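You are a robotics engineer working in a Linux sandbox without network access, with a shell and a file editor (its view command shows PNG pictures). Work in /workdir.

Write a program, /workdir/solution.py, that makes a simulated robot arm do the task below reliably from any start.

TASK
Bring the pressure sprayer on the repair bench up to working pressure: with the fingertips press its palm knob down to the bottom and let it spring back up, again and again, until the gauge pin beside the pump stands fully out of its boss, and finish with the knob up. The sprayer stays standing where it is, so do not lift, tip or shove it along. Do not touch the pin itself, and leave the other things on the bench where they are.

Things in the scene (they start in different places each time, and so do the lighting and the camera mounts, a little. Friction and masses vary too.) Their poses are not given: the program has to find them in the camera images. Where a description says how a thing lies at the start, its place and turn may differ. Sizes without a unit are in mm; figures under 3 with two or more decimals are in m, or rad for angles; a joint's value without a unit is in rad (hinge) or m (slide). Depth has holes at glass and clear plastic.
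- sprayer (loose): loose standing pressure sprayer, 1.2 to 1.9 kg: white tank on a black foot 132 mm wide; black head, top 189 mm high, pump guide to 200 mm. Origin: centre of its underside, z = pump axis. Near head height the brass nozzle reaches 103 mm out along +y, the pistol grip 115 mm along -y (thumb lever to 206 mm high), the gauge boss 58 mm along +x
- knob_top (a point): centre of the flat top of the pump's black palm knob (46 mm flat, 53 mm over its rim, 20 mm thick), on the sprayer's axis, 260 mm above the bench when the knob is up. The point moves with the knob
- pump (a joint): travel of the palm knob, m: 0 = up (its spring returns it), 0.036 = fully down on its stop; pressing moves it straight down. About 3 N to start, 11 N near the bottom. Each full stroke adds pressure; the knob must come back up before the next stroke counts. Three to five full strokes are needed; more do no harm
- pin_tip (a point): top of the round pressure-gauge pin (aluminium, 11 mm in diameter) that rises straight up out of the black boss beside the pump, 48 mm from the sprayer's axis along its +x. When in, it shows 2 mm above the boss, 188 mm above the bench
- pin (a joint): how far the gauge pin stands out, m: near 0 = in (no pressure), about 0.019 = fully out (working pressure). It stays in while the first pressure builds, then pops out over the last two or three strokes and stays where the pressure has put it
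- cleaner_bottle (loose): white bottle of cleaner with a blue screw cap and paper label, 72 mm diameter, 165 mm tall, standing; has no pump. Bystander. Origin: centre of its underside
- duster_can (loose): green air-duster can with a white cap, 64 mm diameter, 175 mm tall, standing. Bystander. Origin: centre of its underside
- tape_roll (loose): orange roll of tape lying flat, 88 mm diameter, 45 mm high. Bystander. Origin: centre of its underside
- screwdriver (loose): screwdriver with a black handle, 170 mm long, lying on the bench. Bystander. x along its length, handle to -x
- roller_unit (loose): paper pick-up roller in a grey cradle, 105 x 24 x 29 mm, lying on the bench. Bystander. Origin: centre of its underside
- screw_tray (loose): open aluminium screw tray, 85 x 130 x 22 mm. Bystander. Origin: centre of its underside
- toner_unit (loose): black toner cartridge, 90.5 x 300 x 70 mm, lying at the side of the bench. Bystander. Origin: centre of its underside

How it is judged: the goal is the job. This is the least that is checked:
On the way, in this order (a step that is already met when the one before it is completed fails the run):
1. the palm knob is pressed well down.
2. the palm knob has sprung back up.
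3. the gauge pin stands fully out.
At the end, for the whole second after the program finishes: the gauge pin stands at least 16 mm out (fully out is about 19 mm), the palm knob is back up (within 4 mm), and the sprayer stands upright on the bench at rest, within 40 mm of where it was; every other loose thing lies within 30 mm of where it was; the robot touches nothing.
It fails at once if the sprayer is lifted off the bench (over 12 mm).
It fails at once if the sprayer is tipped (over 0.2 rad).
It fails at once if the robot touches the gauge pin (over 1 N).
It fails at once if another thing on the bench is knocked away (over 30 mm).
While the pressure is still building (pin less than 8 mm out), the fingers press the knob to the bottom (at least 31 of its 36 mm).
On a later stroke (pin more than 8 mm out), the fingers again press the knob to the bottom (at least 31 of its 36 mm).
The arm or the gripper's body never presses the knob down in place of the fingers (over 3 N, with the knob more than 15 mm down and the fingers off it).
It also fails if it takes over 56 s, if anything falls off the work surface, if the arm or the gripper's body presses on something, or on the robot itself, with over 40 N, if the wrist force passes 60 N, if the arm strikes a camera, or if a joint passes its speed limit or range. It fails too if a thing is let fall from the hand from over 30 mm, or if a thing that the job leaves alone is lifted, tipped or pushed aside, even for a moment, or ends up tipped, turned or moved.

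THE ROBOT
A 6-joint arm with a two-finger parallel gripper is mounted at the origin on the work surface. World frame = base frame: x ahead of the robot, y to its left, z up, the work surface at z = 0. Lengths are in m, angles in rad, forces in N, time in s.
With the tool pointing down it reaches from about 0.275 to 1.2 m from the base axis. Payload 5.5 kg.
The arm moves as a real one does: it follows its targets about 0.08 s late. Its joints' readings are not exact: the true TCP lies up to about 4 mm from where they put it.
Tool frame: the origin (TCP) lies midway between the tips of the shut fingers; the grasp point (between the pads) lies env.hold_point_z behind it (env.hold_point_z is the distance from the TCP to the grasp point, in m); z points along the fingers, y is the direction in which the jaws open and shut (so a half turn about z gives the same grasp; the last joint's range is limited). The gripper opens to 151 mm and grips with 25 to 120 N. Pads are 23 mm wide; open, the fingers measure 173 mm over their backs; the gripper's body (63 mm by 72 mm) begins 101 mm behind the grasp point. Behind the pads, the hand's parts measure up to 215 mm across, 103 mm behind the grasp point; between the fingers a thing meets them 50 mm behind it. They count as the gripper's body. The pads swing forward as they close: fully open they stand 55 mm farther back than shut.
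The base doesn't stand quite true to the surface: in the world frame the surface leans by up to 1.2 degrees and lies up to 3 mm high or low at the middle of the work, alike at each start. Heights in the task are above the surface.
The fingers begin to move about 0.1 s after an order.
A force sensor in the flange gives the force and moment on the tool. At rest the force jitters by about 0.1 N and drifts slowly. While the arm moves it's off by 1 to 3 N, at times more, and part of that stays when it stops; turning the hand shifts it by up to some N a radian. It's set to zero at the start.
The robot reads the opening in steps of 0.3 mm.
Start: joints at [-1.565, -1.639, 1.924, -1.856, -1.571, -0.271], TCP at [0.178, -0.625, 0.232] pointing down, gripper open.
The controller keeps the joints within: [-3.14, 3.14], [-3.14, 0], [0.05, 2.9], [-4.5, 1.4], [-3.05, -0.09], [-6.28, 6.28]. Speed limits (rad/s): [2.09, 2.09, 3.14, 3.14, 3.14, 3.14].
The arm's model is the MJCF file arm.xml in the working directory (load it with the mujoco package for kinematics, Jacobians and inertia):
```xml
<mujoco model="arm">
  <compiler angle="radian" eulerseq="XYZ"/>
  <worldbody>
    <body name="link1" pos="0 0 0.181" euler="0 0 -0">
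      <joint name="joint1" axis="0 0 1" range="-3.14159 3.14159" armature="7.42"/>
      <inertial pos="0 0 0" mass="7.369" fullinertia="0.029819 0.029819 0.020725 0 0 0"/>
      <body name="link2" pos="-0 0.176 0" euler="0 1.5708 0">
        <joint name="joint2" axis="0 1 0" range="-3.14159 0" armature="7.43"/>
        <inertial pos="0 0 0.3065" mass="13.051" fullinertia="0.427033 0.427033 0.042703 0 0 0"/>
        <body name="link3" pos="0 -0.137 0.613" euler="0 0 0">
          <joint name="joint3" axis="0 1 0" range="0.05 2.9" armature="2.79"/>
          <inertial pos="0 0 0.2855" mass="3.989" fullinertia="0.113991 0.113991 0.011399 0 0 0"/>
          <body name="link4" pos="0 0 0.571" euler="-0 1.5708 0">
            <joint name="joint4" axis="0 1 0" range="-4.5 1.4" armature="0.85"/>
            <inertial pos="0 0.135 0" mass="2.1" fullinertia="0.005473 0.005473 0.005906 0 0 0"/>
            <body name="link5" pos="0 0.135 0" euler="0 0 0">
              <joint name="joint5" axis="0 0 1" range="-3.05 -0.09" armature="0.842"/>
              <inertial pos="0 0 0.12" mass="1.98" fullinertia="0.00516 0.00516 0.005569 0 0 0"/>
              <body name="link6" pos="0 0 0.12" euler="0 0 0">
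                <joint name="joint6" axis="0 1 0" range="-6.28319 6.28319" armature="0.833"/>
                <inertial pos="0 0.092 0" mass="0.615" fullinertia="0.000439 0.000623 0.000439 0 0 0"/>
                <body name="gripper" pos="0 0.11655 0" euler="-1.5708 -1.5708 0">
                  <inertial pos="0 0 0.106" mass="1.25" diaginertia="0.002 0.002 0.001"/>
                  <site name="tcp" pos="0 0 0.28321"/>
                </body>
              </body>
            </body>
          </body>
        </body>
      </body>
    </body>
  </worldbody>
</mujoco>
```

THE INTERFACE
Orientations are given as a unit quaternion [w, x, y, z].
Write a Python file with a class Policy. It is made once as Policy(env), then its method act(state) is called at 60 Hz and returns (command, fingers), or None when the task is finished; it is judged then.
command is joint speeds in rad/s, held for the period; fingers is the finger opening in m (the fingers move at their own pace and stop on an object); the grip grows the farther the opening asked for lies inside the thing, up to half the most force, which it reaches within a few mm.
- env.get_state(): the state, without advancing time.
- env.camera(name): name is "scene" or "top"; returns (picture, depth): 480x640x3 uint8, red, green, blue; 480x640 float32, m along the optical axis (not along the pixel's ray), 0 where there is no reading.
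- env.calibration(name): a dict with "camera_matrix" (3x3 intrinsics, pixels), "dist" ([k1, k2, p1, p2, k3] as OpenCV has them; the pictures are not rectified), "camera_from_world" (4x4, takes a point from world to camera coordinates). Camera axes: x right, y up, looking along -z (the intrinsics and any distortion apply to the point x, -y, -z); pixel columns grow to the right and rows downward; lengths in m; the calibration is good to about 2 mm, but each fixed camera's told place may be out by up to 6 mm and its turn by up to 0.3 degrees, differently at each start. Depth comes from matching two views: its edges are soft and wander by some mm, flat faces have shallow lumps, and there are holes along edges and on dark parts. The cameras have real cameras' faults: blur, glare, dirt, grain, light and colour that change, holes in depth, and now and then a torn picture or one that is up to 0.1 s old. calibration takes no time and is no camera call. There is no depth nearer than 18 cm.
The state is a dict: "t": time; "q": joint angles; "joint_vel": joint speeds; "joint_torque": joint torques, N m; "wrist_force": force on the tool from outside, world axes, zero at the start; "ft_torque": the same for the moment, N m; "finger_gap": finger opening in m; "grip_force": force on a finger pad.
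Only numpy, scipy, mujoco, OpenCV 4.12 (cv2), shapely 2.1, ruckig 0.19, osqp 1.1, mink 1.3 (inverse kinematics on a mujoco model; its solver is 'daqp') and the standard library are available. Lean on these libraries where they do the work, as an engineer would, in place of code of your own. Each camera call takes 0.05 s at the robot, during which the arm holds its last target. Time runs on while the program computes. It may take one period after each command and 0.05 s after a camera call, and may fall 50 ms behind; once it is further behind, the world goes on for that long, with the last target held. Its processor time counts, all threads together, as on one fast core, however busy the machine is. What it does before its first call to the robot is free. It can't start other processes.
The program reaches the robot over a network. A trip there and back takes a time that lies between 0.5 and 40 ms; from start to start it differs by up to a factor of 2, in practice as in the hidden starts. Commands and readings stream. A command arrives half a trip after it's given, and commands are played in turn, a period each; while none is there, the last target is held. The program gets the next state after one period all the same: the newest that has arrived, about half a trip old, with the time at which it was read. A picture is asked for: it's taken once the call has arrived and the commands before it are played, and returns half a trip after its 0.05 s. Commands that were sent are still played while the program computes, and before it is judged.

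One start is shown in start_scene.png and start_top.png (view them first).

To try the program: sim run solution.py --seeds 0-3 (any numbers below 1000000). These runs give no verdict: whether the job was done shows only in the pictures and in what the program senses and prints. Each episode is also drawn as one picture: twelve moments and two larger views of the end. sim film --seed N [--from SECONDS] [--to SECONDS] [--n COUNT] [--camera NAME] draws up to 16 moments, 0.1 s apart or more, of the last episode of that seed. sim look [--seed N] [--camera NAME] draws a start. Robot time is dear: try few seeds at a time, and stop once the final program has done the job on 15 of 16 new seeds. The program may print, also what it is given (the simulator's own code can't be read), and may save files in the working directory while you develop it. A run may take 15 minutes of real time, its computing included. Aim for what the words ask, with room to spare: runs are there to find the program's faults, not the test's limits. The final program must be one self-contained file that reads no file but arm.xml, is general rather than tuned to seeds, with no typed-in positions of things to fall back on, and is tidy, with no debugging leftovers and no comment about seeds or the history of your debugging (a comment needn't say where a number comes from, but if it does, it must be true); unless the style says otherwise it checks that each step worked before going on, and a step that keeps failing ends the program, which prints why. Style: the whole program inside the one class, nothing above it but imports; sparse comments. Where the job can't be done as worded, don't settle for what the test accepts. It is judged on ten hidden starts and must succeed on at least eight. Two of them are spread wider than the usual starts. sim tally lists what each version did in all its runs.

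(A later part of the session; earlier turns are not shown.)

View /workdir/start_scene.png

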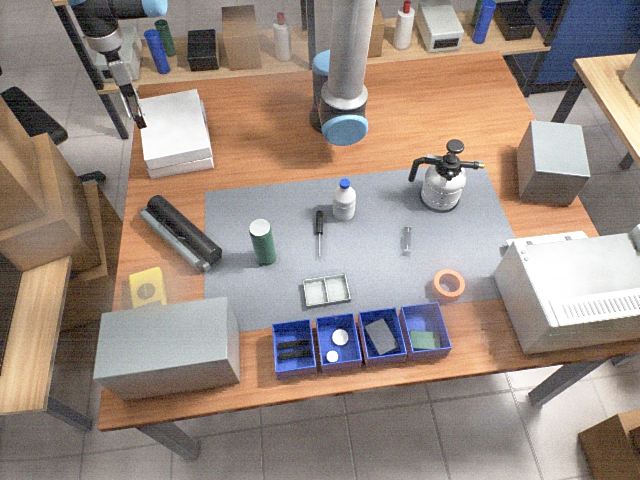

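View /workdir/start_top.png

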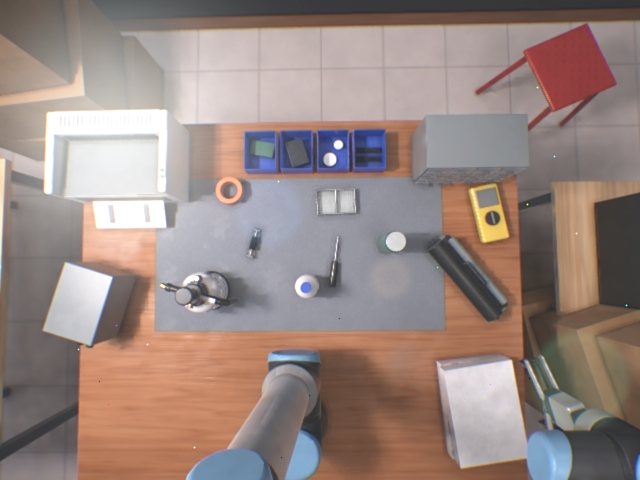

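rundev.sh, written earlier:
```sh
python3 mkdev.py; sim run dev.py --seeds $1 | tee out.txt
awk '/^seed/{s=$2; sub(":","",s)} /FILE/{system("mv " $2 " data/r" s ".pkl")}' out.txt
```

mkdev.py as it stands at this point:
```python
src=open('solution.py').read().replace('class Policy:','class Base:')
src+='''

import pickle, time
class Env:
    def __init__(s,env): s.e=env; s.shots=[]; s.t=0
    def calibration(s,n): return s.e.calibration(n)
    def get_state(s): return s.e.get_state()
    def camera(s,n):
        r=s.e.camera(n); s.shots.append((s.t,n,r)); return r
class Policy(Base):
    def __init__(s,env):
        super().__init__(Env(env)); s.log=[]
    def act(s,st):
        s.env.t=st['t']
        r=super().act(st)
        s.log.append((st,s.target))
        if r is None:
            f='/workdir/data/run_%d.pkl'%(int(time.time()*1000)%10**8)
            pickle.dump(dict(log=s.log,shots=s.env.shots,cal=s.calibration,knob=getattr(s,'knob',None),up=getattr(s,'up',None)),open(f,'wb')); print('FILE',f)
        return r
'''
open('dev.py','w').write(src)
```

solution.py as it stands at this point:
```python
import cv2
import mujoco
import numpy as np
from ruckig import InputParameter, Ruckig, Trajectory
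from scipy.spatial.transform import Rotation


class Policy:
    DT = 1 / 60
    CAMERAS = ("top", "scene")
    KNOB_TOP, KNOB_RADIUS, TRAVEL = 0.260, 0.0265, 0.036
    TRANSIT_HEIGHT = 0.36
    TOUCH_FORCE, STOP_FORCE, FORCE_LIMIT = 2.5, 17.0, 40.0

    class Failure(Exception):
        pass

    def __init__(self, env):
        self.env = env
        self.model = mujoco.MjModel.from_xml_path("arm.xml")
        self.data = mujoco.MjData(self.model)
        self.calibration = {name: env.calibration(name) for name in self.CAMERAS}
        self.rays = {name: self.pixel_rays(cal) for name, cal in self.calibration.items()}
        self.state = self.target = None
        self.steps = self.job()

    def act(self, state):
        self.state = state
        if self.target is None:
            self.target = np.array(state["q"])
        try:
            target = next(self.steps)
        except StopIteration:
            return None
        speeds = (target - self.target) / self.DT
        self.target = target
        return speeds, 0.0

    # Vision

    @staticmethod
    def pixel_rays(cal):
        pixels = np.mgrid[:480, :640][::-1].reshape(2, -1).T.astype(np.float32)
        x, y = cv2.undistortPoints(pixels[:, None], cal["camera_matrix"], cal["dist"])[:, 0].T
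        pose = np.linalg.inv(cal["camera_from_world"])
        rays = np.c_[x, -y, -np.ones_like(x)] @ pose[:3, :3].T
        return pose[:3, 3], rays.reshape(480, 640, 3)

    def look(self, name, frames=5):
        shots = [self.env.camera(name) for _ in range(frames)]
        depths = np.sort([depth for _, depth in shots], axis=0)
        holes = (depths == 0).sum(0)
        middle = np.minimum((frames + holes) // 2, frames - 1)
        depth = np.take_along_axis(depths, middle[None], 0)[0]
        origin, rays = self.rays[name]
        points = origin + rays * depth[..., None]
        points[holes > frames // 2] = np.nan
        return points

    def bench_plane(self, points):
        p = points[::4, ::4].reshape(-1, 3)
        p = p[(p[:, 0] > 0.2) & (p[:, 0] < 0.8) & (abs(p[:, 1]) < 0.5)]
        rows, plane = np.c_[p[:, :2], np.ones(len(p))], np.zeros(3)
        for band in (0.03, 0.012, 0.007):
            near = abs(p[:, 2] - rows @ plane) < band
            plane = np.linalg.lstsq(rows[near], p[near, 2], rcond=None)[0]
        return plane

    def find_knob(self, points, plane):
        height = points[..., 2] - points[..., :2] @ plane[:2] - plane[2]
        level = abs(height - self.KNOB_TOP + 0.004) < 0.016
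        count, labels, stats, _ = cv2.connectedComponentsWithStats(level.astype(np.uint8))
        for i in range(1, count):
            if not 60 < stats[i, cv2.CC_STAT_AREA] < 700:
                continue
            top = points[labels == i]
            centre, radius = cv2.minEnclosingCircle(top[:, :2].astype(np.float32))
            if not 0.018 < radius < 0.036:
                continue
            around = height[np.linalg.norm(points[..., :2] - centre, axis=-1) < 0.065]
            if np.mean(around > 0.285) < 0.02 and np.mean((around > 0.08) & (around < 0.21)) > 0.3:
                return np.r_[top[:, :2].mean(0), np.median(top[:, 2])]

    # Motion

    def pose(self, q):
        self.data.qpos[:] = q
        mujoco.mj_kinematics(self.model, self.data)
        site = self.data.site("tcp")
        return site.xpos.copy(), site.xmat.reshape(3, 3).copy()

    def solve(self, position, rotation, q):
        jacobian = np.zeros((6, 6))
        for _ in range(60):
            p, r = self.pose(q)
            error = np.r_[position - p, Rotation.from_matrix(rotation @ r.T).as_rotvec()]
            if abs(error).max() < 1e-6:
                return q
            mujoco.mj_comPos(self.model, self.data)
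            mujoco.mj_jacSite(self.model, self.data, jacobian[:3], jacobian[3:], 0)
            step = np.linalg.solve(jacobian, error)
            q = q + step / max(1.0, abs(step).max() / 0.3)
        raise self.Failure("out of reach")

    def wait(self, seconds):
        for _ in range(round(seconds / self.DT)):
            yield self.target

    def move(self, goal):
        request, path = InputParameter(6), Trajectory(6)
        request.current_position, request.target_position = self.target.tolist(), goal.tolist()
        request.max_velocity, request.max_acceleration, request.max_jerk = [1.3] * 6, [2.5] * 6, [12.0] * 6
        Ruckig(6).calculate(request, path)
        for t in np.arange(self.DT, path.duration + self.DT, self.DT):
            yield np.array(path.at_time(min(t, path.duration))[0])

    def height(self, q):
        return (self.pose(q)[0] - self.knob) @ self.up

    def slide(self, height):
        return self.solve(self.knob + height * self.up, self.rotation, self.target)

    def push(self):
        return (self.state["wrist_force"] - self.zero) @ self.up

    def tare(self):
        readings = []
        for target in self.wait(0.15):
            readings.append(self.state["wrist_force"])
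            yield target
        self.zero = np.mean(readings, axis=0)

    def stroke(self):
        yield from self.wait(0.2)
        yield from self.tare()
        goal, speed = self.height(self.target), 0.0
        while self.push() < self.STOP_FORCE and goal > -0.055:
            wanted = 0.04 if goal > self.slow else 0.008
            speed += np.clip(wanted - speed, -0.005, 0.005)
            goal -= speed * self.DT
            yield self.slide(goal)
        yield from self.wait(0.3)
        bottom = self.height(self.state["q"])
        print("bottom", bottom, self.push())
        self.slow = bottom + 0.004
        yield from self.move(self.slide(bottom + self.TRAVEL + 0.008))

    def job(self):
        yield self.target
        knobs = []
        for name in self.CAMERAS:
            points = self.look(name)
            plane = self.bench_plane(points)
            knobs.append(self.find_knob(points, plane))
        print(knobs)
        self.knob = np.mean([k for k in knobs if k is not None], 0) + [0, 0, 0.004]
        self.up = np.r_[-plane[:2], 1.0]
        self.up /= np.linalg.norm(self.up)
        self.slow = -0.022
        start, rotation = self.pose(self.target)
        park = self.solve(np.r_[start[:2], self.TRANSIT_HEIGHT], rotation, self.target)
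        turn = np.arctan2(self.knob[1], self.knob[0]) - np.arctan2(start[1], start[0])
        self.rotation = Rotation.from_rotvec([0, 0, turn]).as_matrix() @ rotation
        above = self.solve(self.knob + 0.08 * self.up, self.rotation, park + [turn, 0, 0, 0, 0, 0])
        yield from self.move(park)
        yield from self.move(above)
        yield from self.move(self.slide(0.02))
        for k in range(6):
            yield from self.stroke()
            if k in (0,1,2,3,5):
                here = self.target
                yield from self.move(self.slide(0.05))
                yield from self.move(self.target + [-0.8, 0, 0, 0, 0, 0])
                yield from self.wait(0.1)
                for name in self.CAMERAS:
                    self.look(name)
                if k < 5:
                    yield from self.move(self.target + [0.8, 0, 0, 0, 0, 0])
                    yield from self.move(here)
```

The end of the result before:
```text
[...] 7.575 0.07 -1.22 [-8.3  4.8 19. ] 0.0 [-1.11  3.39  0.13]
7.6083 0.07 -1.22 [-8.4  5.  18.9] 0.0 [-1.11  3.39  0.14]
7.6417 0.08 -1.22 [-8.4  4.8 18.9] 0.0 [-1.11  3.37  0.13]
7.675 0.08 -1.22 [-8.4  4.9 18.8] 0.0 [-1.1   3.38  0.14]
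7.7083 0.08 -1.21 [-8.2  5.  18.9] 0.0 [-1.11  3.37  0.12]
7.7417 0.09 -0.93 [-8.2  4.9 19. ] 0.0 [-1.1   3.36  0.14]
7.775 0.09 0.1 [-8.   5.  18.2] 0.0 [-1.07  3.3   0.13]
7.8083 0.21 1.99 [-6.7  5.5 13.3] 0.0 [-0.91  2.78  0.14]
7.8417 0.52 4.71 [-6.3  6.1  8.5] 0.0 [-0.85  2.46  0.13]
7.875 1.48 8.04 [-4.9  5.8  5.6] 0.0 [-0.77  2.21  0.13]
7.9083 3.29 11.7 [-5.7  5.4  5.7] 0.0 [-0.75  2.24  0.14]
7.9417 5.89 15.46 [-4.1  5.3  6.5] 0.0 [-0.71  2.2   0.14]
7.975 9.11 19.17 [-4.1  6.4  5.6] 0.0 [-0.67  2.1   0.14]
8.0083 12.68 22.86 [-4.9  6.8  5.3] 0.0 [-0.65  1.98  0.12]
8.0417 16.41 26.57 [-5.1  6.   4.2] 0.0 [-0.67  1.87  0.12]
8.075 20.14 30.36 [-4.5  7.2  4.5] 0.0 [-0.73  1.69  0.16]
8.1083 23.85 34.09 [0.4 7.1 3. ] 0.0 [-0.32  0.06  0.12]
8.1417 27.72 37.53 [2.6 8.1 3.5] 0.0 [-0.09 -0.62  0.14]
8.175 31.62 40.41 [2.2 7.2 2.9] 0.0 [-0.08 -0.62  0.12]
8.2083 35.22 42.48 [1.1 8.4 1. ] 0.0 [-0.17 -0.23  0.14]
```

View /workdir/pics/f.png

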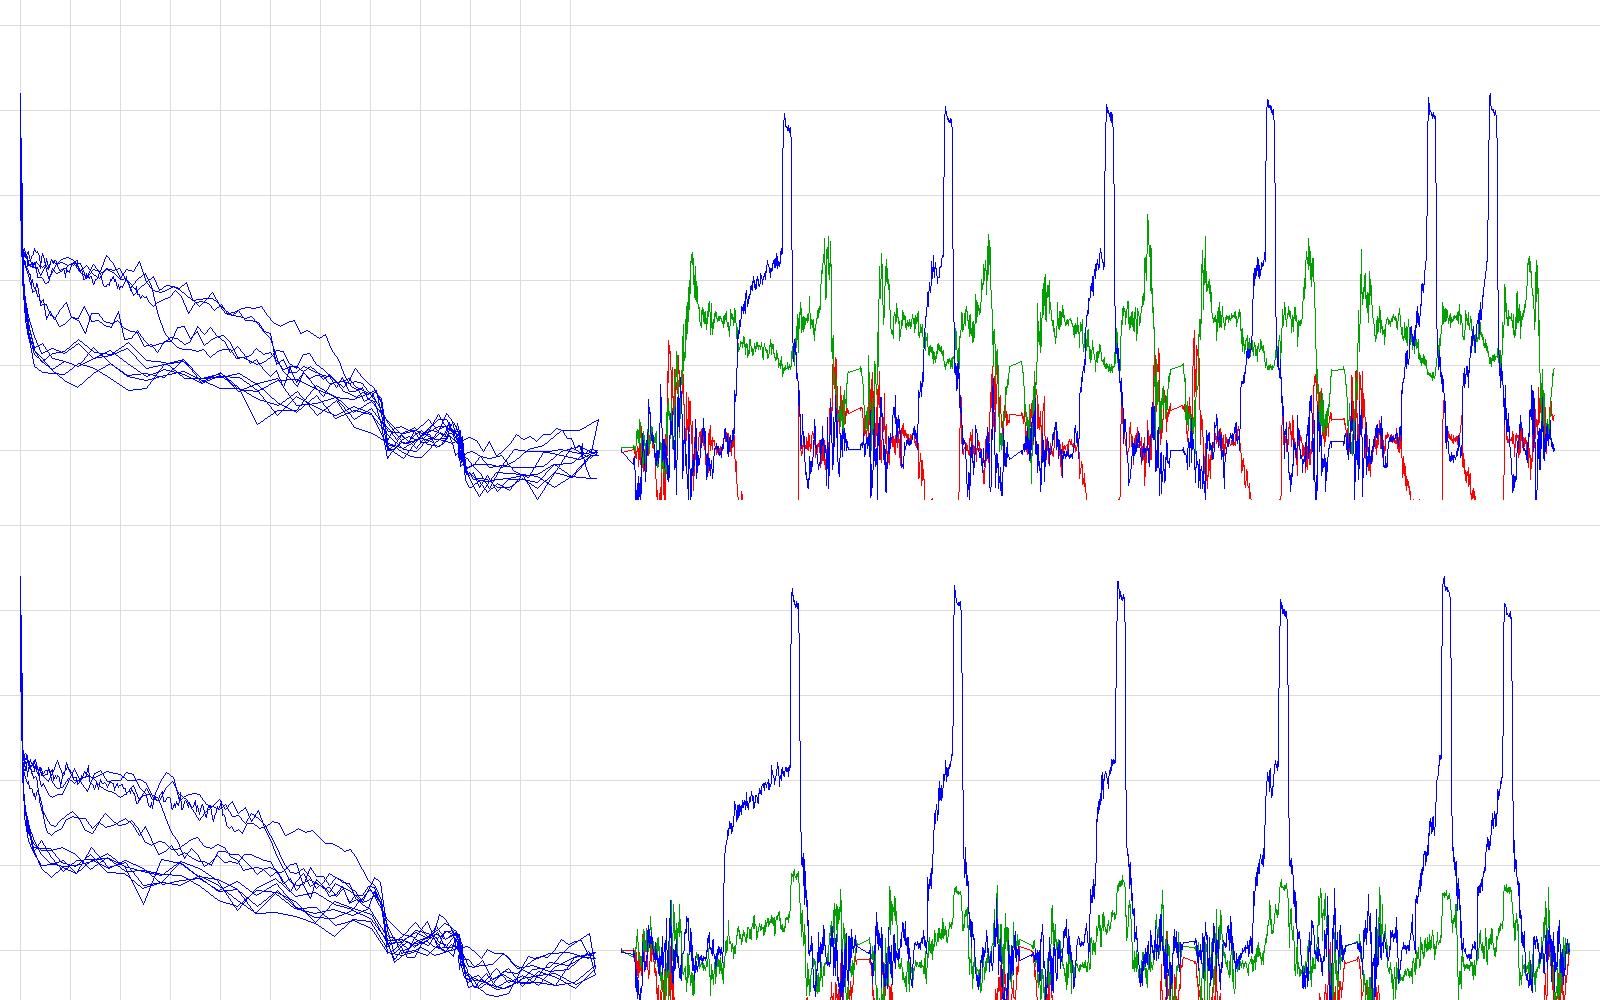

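```bash
cd /workdir; cat > fl.py <<'E'
import pickle,numpy as np,mujoco,cv2,sys
np.set_printoptions(suppress=True,linewidth=160)
m=mujoco.MjModel.from_xml_path('arm.xml');d=mujoco.MjData(m)
def fk(q):
    d.qpos[:]=q;mujoco.mj_kinematics(m,d);return d.site('tcp').xpos.copy()
f,a,b,st=sys.argv[1],float(sys.argv[2]),float(sys.argv[3]),int(sys.argv[4])
L=[l for l in pickle.load(open(f,'rb'))['log'] if a<l[0]['t']<b]
p0=fk(L[0][1])
for s,t in L[::st]: print('%.2f'%s['t'],((fk(s['q'])-p0)*1e3).round(2),((fk(t)-p0)*1e3).round(2),s['wrist_force'].round(1),s['ft_torque'].round(2))
E
python3 fl.py data/sal0.pkl 4 8.6 6;echo; python3 fl.py data/sal0.pkl 38 41 4; echo; python3 fl.py data/sal1.pkl 37.5 40.6 4
```

```text
4.01 [ 0.47  0.06 13.17] [0. 0. 0.] [-0.2  8.5 -0.9] [ 0.01 -0.04  0.14]
4.11 [-0.29 -0.06 -0.72] [-0.95 -0.15 -8.32] [ 1.5  8.  -1.2] [ 0.   -0.    0.12]
4.21 [-1.22 -0.19 -8.53] [-1.04 -0.12 -9.91] [ 0.7  7.1 -1.7] [0.01 0.02 0.13]
4.31 [ -1.21  -0.17 -10.13] [-1.04 -0.12 -9.91] [0.5 7.7 0. ] [ 0.02 -0.02  0.14]
4.41 [-1.06 -0.13 -9.98] [-1.04 -0.12 -9.91] [-0.3  7.9  0.4] [ 0.01 -0.01  0.14]
4.51 [-1.03 -0.11 -9.89] [-1.04 -0.12 -9.91] [-0.1  7.6 -0.2] [ 0.01 -0.01  0.13]
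4.61 [-1.03 -0.11 -9.9 ] [ -1.05  -0.12 -10.41] [-0.2  7.8 -0.3] [ 0.01 -0.    0.13]
4.71 [ -0.96  -0.09 -10.66] [ -1.09  -0.11 -13.58] [0.6 7.2 0.1] [ 0.01 -0.01  0.12]
4.81 [ -0.98  -0.08 -13.81] [ -1.16  -0.1  -17.58] [0.8 7.9 0.9] [ 0.02 -0.02  0.12]
4.91 [ -1.12  -0.09 -17.85] [ -1.22  -0.09 -21.58] [ 0.   7.3 -0. ] [ 0.01 -0.01  0.12]
5.01 [ -1.21  -0.09 -21.91] [ -1.28  -0.08 -25.58] [0.2 7.6 0.6] [ 0.   -0.01  0.13]
5.11 [ -1.25  -0.07 -25.88] [ -1.34  -0.07 -29.58] [0.7 8.  0.9] [ 0.01 -0.03  0.13]
5.21 [ -1.32  -0.06 -29.89] [ -1.4   -0.06 -33.57] [0.8 8.  1.5] [0.01 0.04 0.13]
5.31 [ -1.35  -0.05 -33.7 ] [ -1.46  -0.05 -37.57] [-1.7  7.4  4.2] [-0.23  0.74  0.13]
5.41 [ -1.37  -0.01 -37.49] [ -1.53  -0.04 -41.57] [-3.5  5.8  7. ] [-0.46  1.44  0.12]
5.51 [ -1.44  -0.01 -41.43] [ -1.59  -0.03 -45.57] [-3.4  6.3  7.9] [-0.53  1.6   0.14]
5.61 [ -1.49  -0.03 -45.41] [ -1.65  -0.02 -49.57] [-4.3  6.7  8. ] [-0.6   1.75  0.13]
5.71 [ -1.56  -0.02 -49.36] [ -1.71  -0.01 -53.32] [-4.4  5.6  8.1] [-0.66  1.89  0.12]
5.81 [ -1.63  -0.03 -52.84] [ -1.73  -0.01 -54.76] [-4.2  5.4  8.5] [-0.66  1.79  0.11]
5.91 [ -1.65  -0.01 -54.3 ] [ -1.74  -0.   -55.56] [-4.7  6.5  9.1] [-0.69  1.94  0.14]
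6.01 [ -1.64  -0.02 -55.06] [ -1.75  -0.   -56.36] [-5.3  6.   9.6] [-0.73  2.05  0.13]
6.11 [ -1.65  -0.01 -55.83] [ -1.77  -0.   -57.16] [-4.9  6.2  9.7] [-0.74  2.09  0.14]
6.21 [ -1.66  -0.02 -56.63] [ -1.78   0.   -57.96] [-5.4  6.  10.1] [-0.75  2.11  0.14]
6.31 [ -1.67  -0.   -57.42] [ -1.79   0.   -58.75] [-5.4  5.9  9.8] [-0.77  2.14  0.14]
6.41 [ -1.68   0.02 -58.2 ] [ -1.8    0.01 -59.55] [-5.6  5.9 10.4] [-0.78  2.17  0.13]
6.51 [ -1.7    0.02 -59.  ] [ -1.82   0.01 -60.35] [-4.4  5.4 10.2] [-0.8   2.19  0.13]
6.61 [ -1.72   0.   -59.8 ] [ -1.83   0.01 -61.15] [-4.6  5.9 10. ] [-0.81  2.22  0.13]
6.71 [ -1.7   -0.01 -60.59] [ -1.84   0.01 -61.95] [-5.5  5.6 11.1] [-0.8   2.25  0.14]
6.81 [ -1.73   0.   -61.41] [ -1.85   0.01 -62.75] [-4.6  6.1 10.5] [-0.83  2.27  0.13]
6.91 [ -1.74   0.02 -62.18] [ -1.87   0.02 -63.55] [-5.1  5.8 10.5] [-0.83  2.31  0.13]
7.01 [ -1.75   0.01 -62.97] [ -1.88   0.02 -64.35] [-4.6  5.5 11.1] [-0.84  2.32  0.13]
7.11 [ -1.75   0.03 -63.78] [ -1.89   0.02 -65.15] [-5.2  5.8 11.2] [-0.85  2.36  0.12]
7.21 [ -1.77   0.03 -64.56] [ -1.9    0.02 -65.95] [-5.7  4.9 11.1] [-0.86  2.38  0.12]
7.31 [ -1.77   0.02 -65.35] [ -1.91   0.02 -66.75] [-5.9  5.3 11.7] [-0.87  2.41  0.13]
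7.41 [ -1.79   0.05 -66.11] [ -1.92   0.03 -67.42] [-7.4  4.3 17.1] [-1.08  3.08  0.13]
7.51 [ -1.52   0.12 -66.16] [ -1.92   0.03 -67.42] [-8.6  4.7 19.5] [-1.1   3.41  0.13]
7.61 [ -1.5    0.11 -66.13] [ -1.92   0.03 -67.42] [-8.4  5.  18.9] [-1.11  3.39  0.14]
7.71 [ -1.49   0.11 -66.11] [ -1.92   0.02 -67.41] [-8.2  5.  18.9] [-1.11  3.37  0.12]
7.81 [ -1.52   0.07 -65.99] [ -1.47   0.08 -64.2 ] [-6.7  5.5 13.3] [-0.91  2.78  0.14]
7.91 [ -1.55   0.01 -62.9 ] [ -0.38   0.27 -54.5 ] [-5.7  5.4  5.7] [-0.75  2.24  0.14]
8.01 [ -0.92   0.11 -53.52] [ -1.32   0.02 -43.34] [-4.9  6.8  5.3] [-0.65  1.98  0.12]
8.11 [ -1.59  -0.1  -42.34] [ -2.01  -0.18 -32.1 ] [0.4 7.1 3. ] [-0.32  0.06  0.12]
8.21 [ -1.42  -0.13 -30.97] [ -1.31  -0.07 -23.72] [1.1 8.4 1. ] [-0.17 -0.23  0.14]
8.31 [ -0.99  -0.01 -23.48] [ -1.23  -0.09 -22.11] [0.1 7.8 1.2] [ 0.   -0.01  0.12]
8.41 [ -1.02  -0.05 -21.79] [ -1.08  -0.1  -20.15] [ 0.4  7.8 -0.4] [ 0.01 -0.01  0.12]
8.51 [ -1.11  -0.12 -19.43] [ -0.23   0.04 -11.81] [ 0.3  7.5 -1.8] [-0.01  0.04  0.12]

38.02 [0.03 0.01 0.82] [0. 0. 0.] [ 0.7  7.7 -0.2] [0.01 0.   0.12]
38.08 [0.09 0.04 0.37] [-0.03  0.01 -2.17] [ 0.3  7.8 -0.3] [ 0.01 -0.02  0.14]
38.15 [ 0.12  0.07 -1.21] [-0.07  0.01 -4.83] [0.4 8.5 0.7] [ 0.01 -0.01  0.14]
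38.22 [ 0.03  0.06 -3.73] [-0.12  0.02 -7.5 ] [ 1.2  7.4 -0.4] [ 0.01 -0.01  0.12]
38.28 [-0.07  0.04 -6.46] [ -0.16   0.03 -10.17] [2.2 7.1 0.3] [ 0.01 -0.03  0.12]
38.35 [-0.08  0.06 -9.02] [ -0.2    0.03 -12.83] [-0.2  6.5  4.3] [-0.15  0.65  0.11]
38.42 [ -0.12   0.08 -11.59] [ -0.24   0.04 -15.5 ] [-1.2  7.5  4. ] [-0.16  0.77  0.12]
38.48 [ -0.17   0.1  -14.22] [ -0.28   0.05 -18.16] [-1.3  7.8  4.9] [-0.17  0.88  0.13]
38.55 [ -0.21   0.1  -16.88] [ -0.32   0.05 -20.83] [-1.   8.1  3.7] [-0.19  1.02  0.13]
38.62 [ -0.28   0.1  -19.55] [ -0.36   0.06 -23.5 ] [-1.6  7.2  5.3] [-0.23  1.11  0.12]
38.68 [ -0.3    0.08 -22.16] [ -0.4    0.07 -26.16] [-2.5  7.7  5.7] [-0.27  1.23  0.13]
38.75 [ -0.34   0.11 -24.83] [ -0.45   0.08 -28.83] [-2.4  7.   6.2] [-0.32  1.34  0.13]
38.82 [ -0.38   0.1  -27.47] [ -0.49   0.08 -31.5 ] [-2.7  6.5  7.2] [-0.36  1.44  0.13]
38.88 [ -0.45   0.09 -30.13] [ -0.53   0.09 -34.16] [-3.5  6.5  6.2] [-0.41  1.57  0.13]
38.95 [ -0.47   0.11 -32.75] [ -0.57   0.1  -36.83] [-3.7  6.7  7.1] [-0.46  1.65  0.13]
39.02 [ -0.51   0.11 -35.4 ] [ -0.61   0.1  -39.5 ] [-4.9  6.8  8. ] [-0.5   1.75  0.12]
39.08 [ -0.56   0.12 -38.05] [ -0.64   0.11 -41.33] [-4.5  6.5  7.8] [-0.53  1.81  0.13]
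39.15 [ -0.62   0.12 -40.19] [ -0.65   0.11 -42.01] [-3.9  6.7  8.1] [-0.49  1.68  0.13]
39.22 [ -0.63   0.12 -41.32] [ -0.66   0.11 -42.54] [-4.6  6.5  9.1] [-0.56  1.9   0.12]
39.28 [ -0.6    0.13 -41.87] [ -0.66   0.11 -43.08] [-5.1  6.   9.7] [-0.63  2.15  0.13]
39.35 [ -0.57   0.16 -42.31] [ -0.67   0.11 -43.61] [-5.2  6.2 10.3] [-0.68  2.3   0.13]
39.42 [ -0.56   0.14 -42.8 ] [ -0.68   0.12 -44.14] [-6.   5.7 11.1] [-0.72  2.42  0.13]
39.48 [ -0.51   0.16 -43.19] [ -0.69   0.12 -44.54] [-7.7  5.7 17.9] [-0.92  3.15  0.13]
39.55 [ -0.3    0.23 -43.21] [ -0.69   0.12 -44.54] [-8.4  5.4 21. ] [-0.99  3.55  0.13]
39.62 [ -0.23   0.23 -43.18] [ -0.69   0.12 -44.54] [-8.   5.1 20.1] [-1.    3.53  0.14]
39.68 [ -0.23   0.24 -43.2 ] [ -0.69   0.12 -44.54] [-8.1  5.4 20. ] [-0.99  3.52  0.13]
39.75 [ -0.23   0.24 -43.18] [ -0.69   0.12 -44.54] [-8.3  5.2 19.8] [-1.    3.51  0.13]
39.82 [ -0.22   0.23 -43.18] [ -0.65   0.11 -44.25] [-8.4  5.4 19.9] [-0.99  3.5   0.14]
39.88 [ -0.25   0.19 -43.04] [ -0.24   0.16 -41.33] [-7.   5.7 14.2] [-0.81  2.9   0.14]
39.95 [ -0.47   0.1  -41.81] [  0.66   0.33 -35.28] [-4.9  5.2  5.9] [-0.63  2.24  0.12]
40.02 [ -0.06   0.16 -37.44] [  0.78   0.33 -27.85] [-5.   5.8  3.7] [-0.61  2.25  0.13]
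40.08 [  0.33   0.23 -30.62] [ -0.08   0.11 -20.45] [-5.3  4.8  4.1] [-0.57  2.    0.12]
40.15 [ -0.06   0.12 -23.18] [ -0.77  -0.08 -12.94] [-3.9  7.2  3.6] [-0.62  1.75  0.12]
40.22 [ -0.38  -0.   -15.55] [-0.57 -0.06 -5.76] [1.6 9.7 2.3] [ 0.03 -0.53  0.15]
40.28 [-0.2   0.02 -8.07] [-0.07  0.02 -0.79] [1.5 8.6 2.4] [-0.07 -0.16  0.14]
40.35 [ 0.09  0.05 -2.39] [0.01 0.   0.8 ] [0.4 7.4 1.8] [ 0.01 -0.03  0.13]
40.42 [0.29 0.08 0.5 ] [ 0.02 -0.01  0.92] [0.7 7.9 1.2] [ 0.01 -0.01  0.12]
40.48 [0.2  0.01 1.12] [ 0.16 -0.01  2.79] [ 0.5  7.8 -0.4] [ 0.01 -0.01  0.12]
40.55 [ 0.07 -0.02  2.13] [0.77 0.09 7.7 ] [ 0.5  7.2 -1.6] [0.01 0.02 0.12]
40.62 [0.31 0.01 5.67] [ 1.1   0.13 14.9 ] [ 0.5  7.5 -2.4] [0.   0.02 0.14]
40.68 [ 0.72  0.07 11.96] [ 0.68  0.01 22.58] [ 0.6  6.8 -1.6] [ 0.01 -0.01  0.12]
40.75 [ 0.71  0.02 19.55] [ 0.25 -0.11 30.28] [ 1.   7.6 -0.9] [ 0.01 -0.03  0.13]
40.82 [ 0.42 -0.06 27.34] [ 0.39 -0.11 37.26] [0.8 7.5 0.5] [ 0.01 -0.01  0.11]
40.88 [ 0.47 -0.08 34.65] [ 0.67 -0.08 41.62] [-0.3  8.5  1.1] [ 0.02 -0.02  0.12]
40.95 [ 0.84 -0.04 40.15] [ 0.66 -0.11 43.03] [0.5 6.6 2. ] [ 0.02 -0.04  0.11]

37.51 [ 0.42 -0.46  1.47] [0. 0. 0.] [-12.4   3.3  21.2] [1.98 3.13 0.  ]
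37.58 [ 0.4  -0.47  1.47] [0. 0. 0.] [-12.4   3.3  21.2] [1.97 3.12 0.01]
37.64 [ 0.42 -0.47  1.47] [0. 0. 0.] [-12.3   3.2  21.1] [1.94 3.11 0.01]
37.71 [ 0.41 -0.46  1.46] [0.04 0.01 0.29] [-12.4   3.4  21.1] [1.95 3.11 0.02]
37.77 [ 0.4  -0.39  1.58] [ 0.36 -0.2   3.09] [-11.4   2.1  15.5] [1.57 2.64 0.  ]
37.84 [ 0.25 -0.15  2.76] [ 1.06 -0.78  9.02] [-9.6  1.   6.3] [0.88 1.79 0.01]
37.91 [ 0.56 -0.36  6.98] [ 1.25 -0.87 16.48] [-10.3   1.6   5.6] [1.23 1.94 0.02]
37.98 [ 0.88 -0.57 13.71] [ 0.71 -0.28 23.97] [-8.5  1.3  4.6] [1.15 1.72 0.01]
38.04 [ 0.68 -0.31 21.19] [ 0.26  0.22 31.55] [-9.   1.6  4.1] [0.94 1.38 0.02]
38.11 [ 0.62 -0.09 28.98] [ 0.45  0.13 38.77] [-3.9 -2.4  3.2] [-0.35 -0.52  0.03]
38.17 [ 0.76 -0.11 36.45] [ 0.85 -0.16 43.74] [-4.9 -1.6  3.5] [-0.05 -0.3   0.03]
38.24 [ 0.97 -0.29 42.15] [ 0.93 -0.15 45.42] [-5.8 -2.2  1.7] [-0.09  0.18  0.03]
38.31 [ 1.13 -0.37 45.05] [ 0.94 -0.14 45.46] [-5.4 -0.7  0.1] [-0.05  0.2   0.04]
38.38 [ 1.1  -0.3  45.67] [ 0.94 -0.14 45.46] [-5.3 -1.1 -0.1] [-0.04  0.18  0.04]
38.44 [ 0.98 -0.2  45.61] [ 0.94 -0.14 45.46] [-5.1 -1.1 -0.2] [-0.04  0.19  0.03]
38.51 [ 0.94 -0.14 45.49] [ 0.94 -0.14 45.46] [-5.5 -1.1 -0.4] [-0.05  0.18  0.03]
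38.58 [ 0.95 -0.14 45.45] [ 0.94 -0.14 45.46] [-5.2 -0.9 -0.3] [-0.04  0.19  0.03]
38.64 [ 0.94 -0.14 45.46] [ 0.93 -0.14 45.37] [-5.3 -0.8 -0.5] [-0.05  0.19  0.04]
38.71 [ 0.96 -0.14 45.4 ] [ 0.91 -0.14 44.21] [-5.2 -0.8 -0.1] [-0.05  0.18  0.03]
38.77 [ 0.98 -0.2  44.69] [ 0.86 -0.13 41.79] [-5.2 -1.3  0.2] [-0.07  0.19  0.03]
38.84 [ 0.95 -0.23 42.8 ] [ 0.81 -0.12 39.13] [-6.1 -1.4  0.2] [-0.06  0.21  0.03]
38.91 [ 0.86 -0.21 40.21] [ 0.75 -0.11 36.46] [-5.3 -1.2  0. ] [-0.04  0.19  0.03]
38.98 [ 0.77 -0.16 37.52] [ 0.7  -0.1  33.79] [-6.  -0.6  2.6] [-0.08  0.36  0.04]
39.04 [ 0.75 -0.2  34.99] [ 0.64 -0.1  31.13] [-7.2 -0.1  3.2] [0.21 0.76 0.03]
39.11 [ 0.71 -0.19 32.38] [ 0.59 -0.09 28.46] [-7.6  0.8  3.4] [0.26 0.82 0.04]
39.17 [ 0.66 -0.19 29.74] [ 0.53 -0.08 25.79] [-8.2  0.2  4. ] [0.25 0.89 0.04]
39.24 [ 0.61 -0.21 27.12] [ 0.48 -0.07 23.13] [-8.6  0.   4.6] [0.28 0.96 0.02]
39.31 [ 0.58 -0.19 24.49] [ 0.42 -0.06 20.46] [-7.7 -0.2  4.8] [0.31 0.99 0.03]
39.38 [ 0.52 -0.18 21.82] [ 0.37 -0.05 17.8 ] [-7.9  0.6  6.1] [0.37 1.07 0.03]
39.44 [ 0.47 -0.19 19.2 ] [ 0.31 -0.05 15.13] [-8.3 -0.5  6.6] [0.37 1.13 0.02]
39.51 [ 0.41 -0.21 16.56] [ 0.26 -0.04 12.46] [-8.9  0.6  5.9] [0.44 1.22 0.03]
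39.58 [ 0.37 -0.22 13.91] [ 0.2  -0.03  9.8 ] [-8.1  0.9  6.4] [0.47 1.26 0.04]
39.64 [ 0.31 -0.21 11.27] [ 0.15 -0.02  7.13] [-8.   1.2  7.3] [0.51 1.34 0.02]
39.71 [ 0.27 -0.2   8.62] [ 0.09 -0.01  4.55] [-7.5  0.   7.1] [0.52 1.38 0.03]
39.77 [ 0.21 -0.23  6.07] [ 0.06 -0.01  3.05] [-9.2 -0.1  7.9] [0.47 1.37 0.03]
39.84 [ 0.17 -0.22  4.17] [ 0.05 -0.01  2.48] [-8.5  0.7  7.6] [0.4  1.26 0.03]
39.91 [ 0.16 -0.23  3.26] [ 0.04 -0.01  1.95] [-8.9  0.6  9.4] [0.59 1.53 0.03]
39.98 [ 0.15 -0.23  2.73] [ 0.03 -0.    1.42] [-9.4  1.   9.1] [0.73 1.72 0.03]
40.04 [ 0.16 -0.24  2.28] [ 0.02 -0.    0.88] [-9.8  1.6  9.9] [0.85 1.87 0.02]
40.11 [ 0.16 -0.25  1.78] [ 0.01 -0.    0.35] [-10.4   1.2  10.6] [0.91 2.   0.02]
40.17 [ 0.23 -0.33  1.47] [ 0.   -0.    0.08] [-11.9   3.4  18.7] [1.58 2.81 0.02]
40.24 [ 0.35 -0.45  1.45] [ 0.   -0.    0.08] [-12.7   3.6  20.3] [1.87 3.08 0.01]
40.31 [ 0.38 -0.46  1.49] [ 0.   -0.    0.08] [-12.7   3.5  19.7] [1.85 3.1  0.02]
40.38 [ 0.38 -0.46  1.48] [ 0.   -0.    0.08] [-12.8   3.5  19.7] [1.84 3.08 0.02]
40.44 [ 0.36 -0.46  1.47] [ 0.   -0.    0.08] [-12.7   3.4  19.6] [1.83 3.08 0.02]
40.51 [ 0.37 -0.45  1.48] [ 0.08 -0.    0.76] [-12.7   3.4  19.6] [1.81 3.07 0.01]
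40.58 [ 0.34 -0.34  1.74] [ 0.53 -0.34  4.39] [-10.    2.4   9.6] [1.18 2.2  0.02]
```

```bash
cd /workdir; cat > off.py <<'E'
import pickle,numpy as np,cv2,importlib,solution
class Env:
    def __init__(s,d): s.d=d; s.i=0
    def calibration(s,n): return s.d[n+'_cal']
    def camera(s,n): s.i+=1; return s.d[n][s.i%len(s.d[n])]
def load(s):
    return solution.Policy(Env(pickle.load(open(f'data/s{s}.pkl','rb'))))
E
cat > v3.py <<'E'
from off import *
rows=[]
for s in range(6):
    P=load(s);row=[]
    for n in P.CAMERAS:
        pts=P.look(n,4);pl=P.bench_plane(pts);k=P.find_knob(pts,pl)
        up=np.r_[-pl[:2],1]
        p=pts.reshape(-1,3)-k; h=p@up+.257; xy=p[:,:2]-np.outer(p@up,up[:2]); r=np.hypot(*xy.T)
        m=(r<.14)&(h>.02); xy,h,r=xy[m],h[m],r[m]
        a=(r>.065)&(r<.12)&(h>.16)
        z=(xy[a,0]+1j*xy[a,1]); ang=np.angle((z**2).sum())/2
        w=(xy[:,0]+1j*xy[:,1])*np.exp(-1j*ang)
        print(s,n,k.round(4),round(ang,3),(w[a].real>0).sum(),(w[a].real<0).sum())
        im=np.zeros((300,300,3),np.uint8);im2=im.copy()
        col=cv2.applyColorMap(np.clip((h-.1)/.17*255,0,255).astype(np.uint8),cv2.COLORMAP_TURBO)[:,0]
        for i in np.argsort(h):
            cv2.circle(im,(int(150+w[i].real*1e3),int(150-w[i].imag*1e3)),1,col[i].tolist(),-1)
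            if abs(w[i].imag)<.012: cv2.circle(im2,(int(150+w[i].real*1e3),int(300-h[i]*1e3)),1,col[i].tolist(),-1)
        for g in (150,200): cv2.line(im2,(0,300-g),(300,300-g),(90,90,90))
        row+=[im,im2]
    rows.append(np.hstack(row))
cv2.imwrite('pics/z.png',np.vstack(rows))
# are holes fixed between frames?
for s in range(6):
    d=pickle.load(open(f'data/s{s}.pkl','rb'))
    for n in('top','scene'):
        H=np.array([cv2.erode((x[1]==0).astype(np.uint8),np.ones((5,5)))[120:330,130:500] for x in d[n]]);print(s,n,H.sum((1,2)),H.all(0).sum())
E
python3 v3.py
```

View /workdir/pics/z.png

```text
0 top [ 0.558  -0.2775  0.2626] 1.327 68 77
0 scene [ 0.5526 -0.2806  0.2663] 1.328 51 101
1 top [0.5819 0.3111 0.2558] 0.76 71 110
1 scene [0.5894 0.3013 0.2548] 0.739 63 104
2 top [0.6097 0.0008 0.2627] -0.098 69 58
2 scene [0.6069 0.003  0.2562] -0.087 109 19
3 top [1.224  0.8695 0.2337] -0.986 25 47
3 scene [0.5419 0.3114 0.2532] -0.281 123 21
4 top [0.6792 0.0626 0.2537] -0.951 57 78
4 scene [0.6816 0.0616 0.2609] -0.957 70 75
5 top [ 0.5625 -0.2926  0.2584] -0.019 80 64
5 scene [ 0.5651 -0.3     0.259 ] 0.002 126 20
0 top [36 46 51 39] 20
0 scene [ 0  1  9 89] 0
1 top [95 57 63 46] 25
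1 scene [ 0 38 37  4] 0
2 top [ 33 106 158  49] 14
2 scene [ 2 66 27  0] 0
3 top [29 22 21 69] 15
3 scene [19  7  0 41] 0
4 top [100  72  84  88] 32
4 scene [ 79   1  20 105] 0
5 top [299 292  94  46] 24
5 scene [49  8 36 28] 0
```

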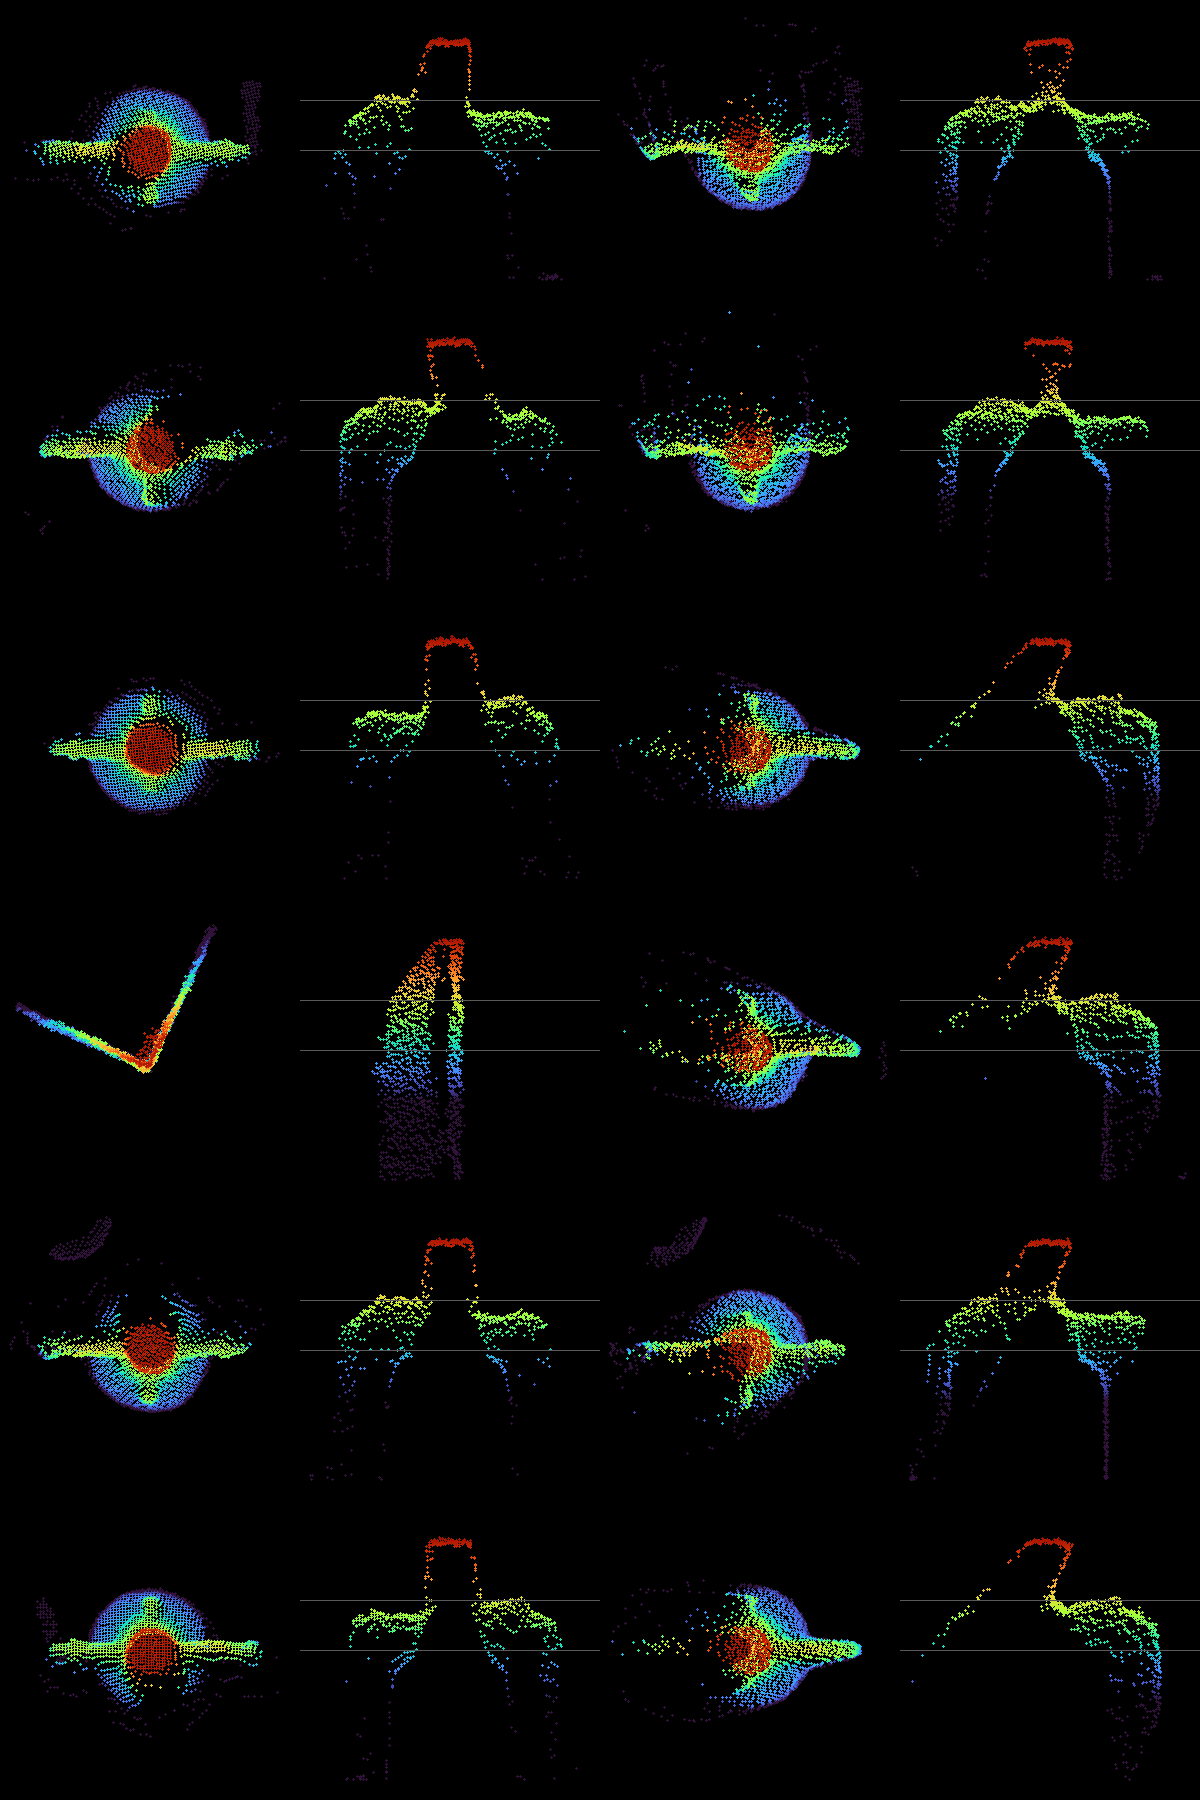

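```bash
cd /workdir; python3 - <<'E'
s=open('solution.py').read()
a=s.index('    def find_knob');b=s.index('    # Motion')
s=s[:a]+'''    def find_knob(self, points, plane):
        """Centre of a lone flat disc at knob height, with a tank under it and bench around it."""
        height = points[..., 2] - points[..., :2] @ plane[:2] - plane[2]
        level = abs(height - self.KNOB_TOP + 0.004) < 0.016
        count, labels, stats, _ = cv2.connectedComponentsWithStats(level.astype(np.uint8))
        for i in range(1, count):
            if not 60 < stats[i, cv2.CC_STAT_AREA] < 700:
                continue
            disc = points[labels == i]
            disc = disc[disc[:, 2] > np.median(disc[:, 2]) - 0.006]
            centre = np.r_[disc[:, :2].mean(0), np.median(disc[:, 2])]
            spread = np.sqrt(np.linalg.eigvalsh(np.cov(disc[:, :2].T)))
            if spread[0] < 0.008 or spread[1] > 0.017:
                continue
            radius = np.hypot(points[..., 0] - centre[0], points[..., 1] - centre[1])
            tank = height[(radius > 0.04) & (radius < 0.07)]
            bench = height[(radius > 0.09) & (radius < 0.16)]
            if (np.sum((tank > 0.03) & (tank < 0.21)) > max(0.6 * len(tank), 150)
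                    and np.sum(abs(bench) < 0.015) > 0.25 * len(bench)):
                return centre

    def from_knob(self, points, knob):
        """Points near the sprayer, as complex offsets from its axis and heights above the bench."""
        p = points[np.linalg.norm(points - knob, axis=-1) < 0.17] - knob
        along = p @ self.up
        across = p - np.outer(along, self.up)
        return across[:, 0] + 1j * across[:, 1], along + self.KNOB_TOP

    def find_pin(self, points, knob):
        """The pin's offset from the axis: square to the line from the grip to the lower nozzle."""
        offset, height = self.from_knob(points, knob)
        arms = (abs(offset) > 0.055) & (abs(offset) < 0.1) & (height > 0.17) & (height < 0.22)
        offset, height = offset[arms], height[arms]
        angles = np.exp(1j * np.radians(np.arange(180)))
        local = offset / angles[:, None]
        nozzle = angles[np.argmax(np.exp(-(local.imag / 0.008) ** 2).sum(1))]
        local = offset / nozzle
        ends = [height[(abs(local.imag) < 0.009) & (abs(local.real - x) < 0.018)] for x in (0.07, -0.07)]
        if min(map(len, ends)) < 8:
            return None
        ahead, behind = (np.percentile(end, 75) for end in ends)
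        print("ends", ahead, behind, [len(e) for e in ends], np.angle(nozzle))
        return self.PIN_OFFSET * -1j * nozzle * (1 if ahead < behind else -1)

'''+s[b:]
s=s.replace("    TRANSIT_HEIGHT","    PIN_OFFSET, PIN_IN, PIN_TRAVEL = 0.048, 0.188, 0.019\n    TRANSIT_HEIGHT",1)
s=s.replace("import InputParameter, Ruckig, Trajectory","import InputParameter, Ruckig, Synchronization, Trajectory")
s=s.replace("        Ruckig(6).calc","        request.synchronization = Synchronization.Phase\n        Ruckig(6).calc")
a=s.index('    def slide');b=s.index('    def job')
s=s[:a]+'''    def on_axis(self, height):
        return self.solve(self.knob + height * self.up, self.rotation, self.target)

    def force(self):
        return self.state["wrist_force"] - self.zero

    def push(self):
        return self.force() @ self.up

    def tare(self):
        readings = []
        for target in self.wait(0.15):
            readings.append(self.state["wrist_force"])
            yield target
        self.zero = np.mean(readings, axis=0)

    def glide(self, speed):
        """One period along the pump axis, yielding sideways so as not to drag the sprayer."""
        self.speed += np.clip(speed - self.speed, -0.008, 0.008)
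        force = self.force()
        side = force - (force @ self.up) * self.up
        drift = np.clip(self.SIDE_GIVE * side, -0.003, 0.003) if self.push() > 2 else 0.0
        position = self.pose(self.target)[0] + (self.speed * self.up + drift) * self.DT
        return self.solve(position, self.rotation, self.target)

    def stroke(self):
        yield from self.wait(0.2)
        yield from self.tare()
        self.speed = 0.0
        while self.push() < self.STOP_FORCE and self.height(self.target) > -0.055:
            yield self.glide(-0.035 if self.height(self.target) > self.slow else -0.008)
        self.speed = 0.0
        for _ in self.wait(0.2):
            yield self.glide(0.0)
        bottom = self.height(self.state["q"])
        print("bottom", bottom, self.force())
        self.slow = bottom + 0.002
        while self.height(self.target) < bottom + self.TRAVEL + 0.004:
            yield self.glide(0.05)
        while self.speed > 0:
            yield self.glide(0.0)
        yield from self.move(self.on_axis(bottom + self.TRAVEL + 0.008))

'''+s[b:]
s=s.replace("self.slide(","self.on_axis(").replace("    TOUCH_FORCE, STOP_FORCE, FORCE_LIMIT = 2.5, 17.0, 40.0","    TOUCH_FORCE, STOP_FORCE, FORCE_LIMIT = 2.5, 16.0, 40.0\n    SIDE_GIVE = 0.0004")
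s=s.replace("if k in (0,1,2,3,5):","if k != 0:")
open('solution.py','w').write(s)
m=open('mkdev.py').read()
m=m.replace("s.shots.append((s.t,n,r))","s.shots.append((s.t,n,(r[0][100:340,130:520].copy(),(r[1][100:340,130:520]*1e4).astype(np.uint16))))")
open('mkdev.py','w').write(m)
E
sed -i 's#/FILE/#/^ *FILE/#' rundev.sh
cat > v4.py <<'E'
from off import *
for s in range(6):
    P=load(s)
    for n in P.CAMERAS:
        pts=P.look(n,4);pl=P.bench_plane(pts);k=P.find_knob(pts,pl);P.up=np.r_[-pl[:2],1]
        print(s,n,k, P.find_pin(pts,k) if n=='top' else '')
E
python3 v4.py
```

```text
ends 0.1888130070665538 0.20360823127541133 [66, 62] 1.3264502315156905
0 top [ 0.5580739  -0.27775074  0.26280241] (0.04657419486124783-0.011612250988784049j)
0 scene [ 0.55301826 -0.28082961  0.26660026] 
ends 0.1878847413992148 0.20192855690436096 [58, 78] 0.767944870877505
1 top [0.58153358 0.31127006 0.25620901] (0.03334360178203187-0.03452831041625526j)
1 scene [0.58889542 0.30077592 0.25496832] 
ends 0.1887232601685398 0.20305858484802877 [60, 62] 3.036872898470133
2 top [0.60966966 0.0009565  0.26303785] (0.005017366236847379+0.047737050977677116j)
2 scene [0.60700268 0.00249119 0.25679822] 
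ends 0.18814886154140906 0.20116971467312955 [57, 70] 2.827433388230814
3 top [0.5419722  0.31040175 0.26048164] (0.01483281572999748+0.04565071278216737j)
3 scene [0.54256467 0.31125525 0.25400583] 
ends 0.20130489440977528 0.1873179506795762 [61, 56] 2.199114857512855
4 top [0.67962876 0.06251005 0.25407199] (-0.03883281572999748-0.028213692110038706j)
4 scene [0.68193016 0.06023386 0.26127531] 
ends 0.18757444874113843 0.20056789888624565 [66, 55] 3.12413936106985
5 top [ 0.56266132 -0.29303111  0.25876819] (0.0008377155089896051+0.04799268936750678j)
5 scene [ 0.56526642 -0.30080041  0.25941368]
```

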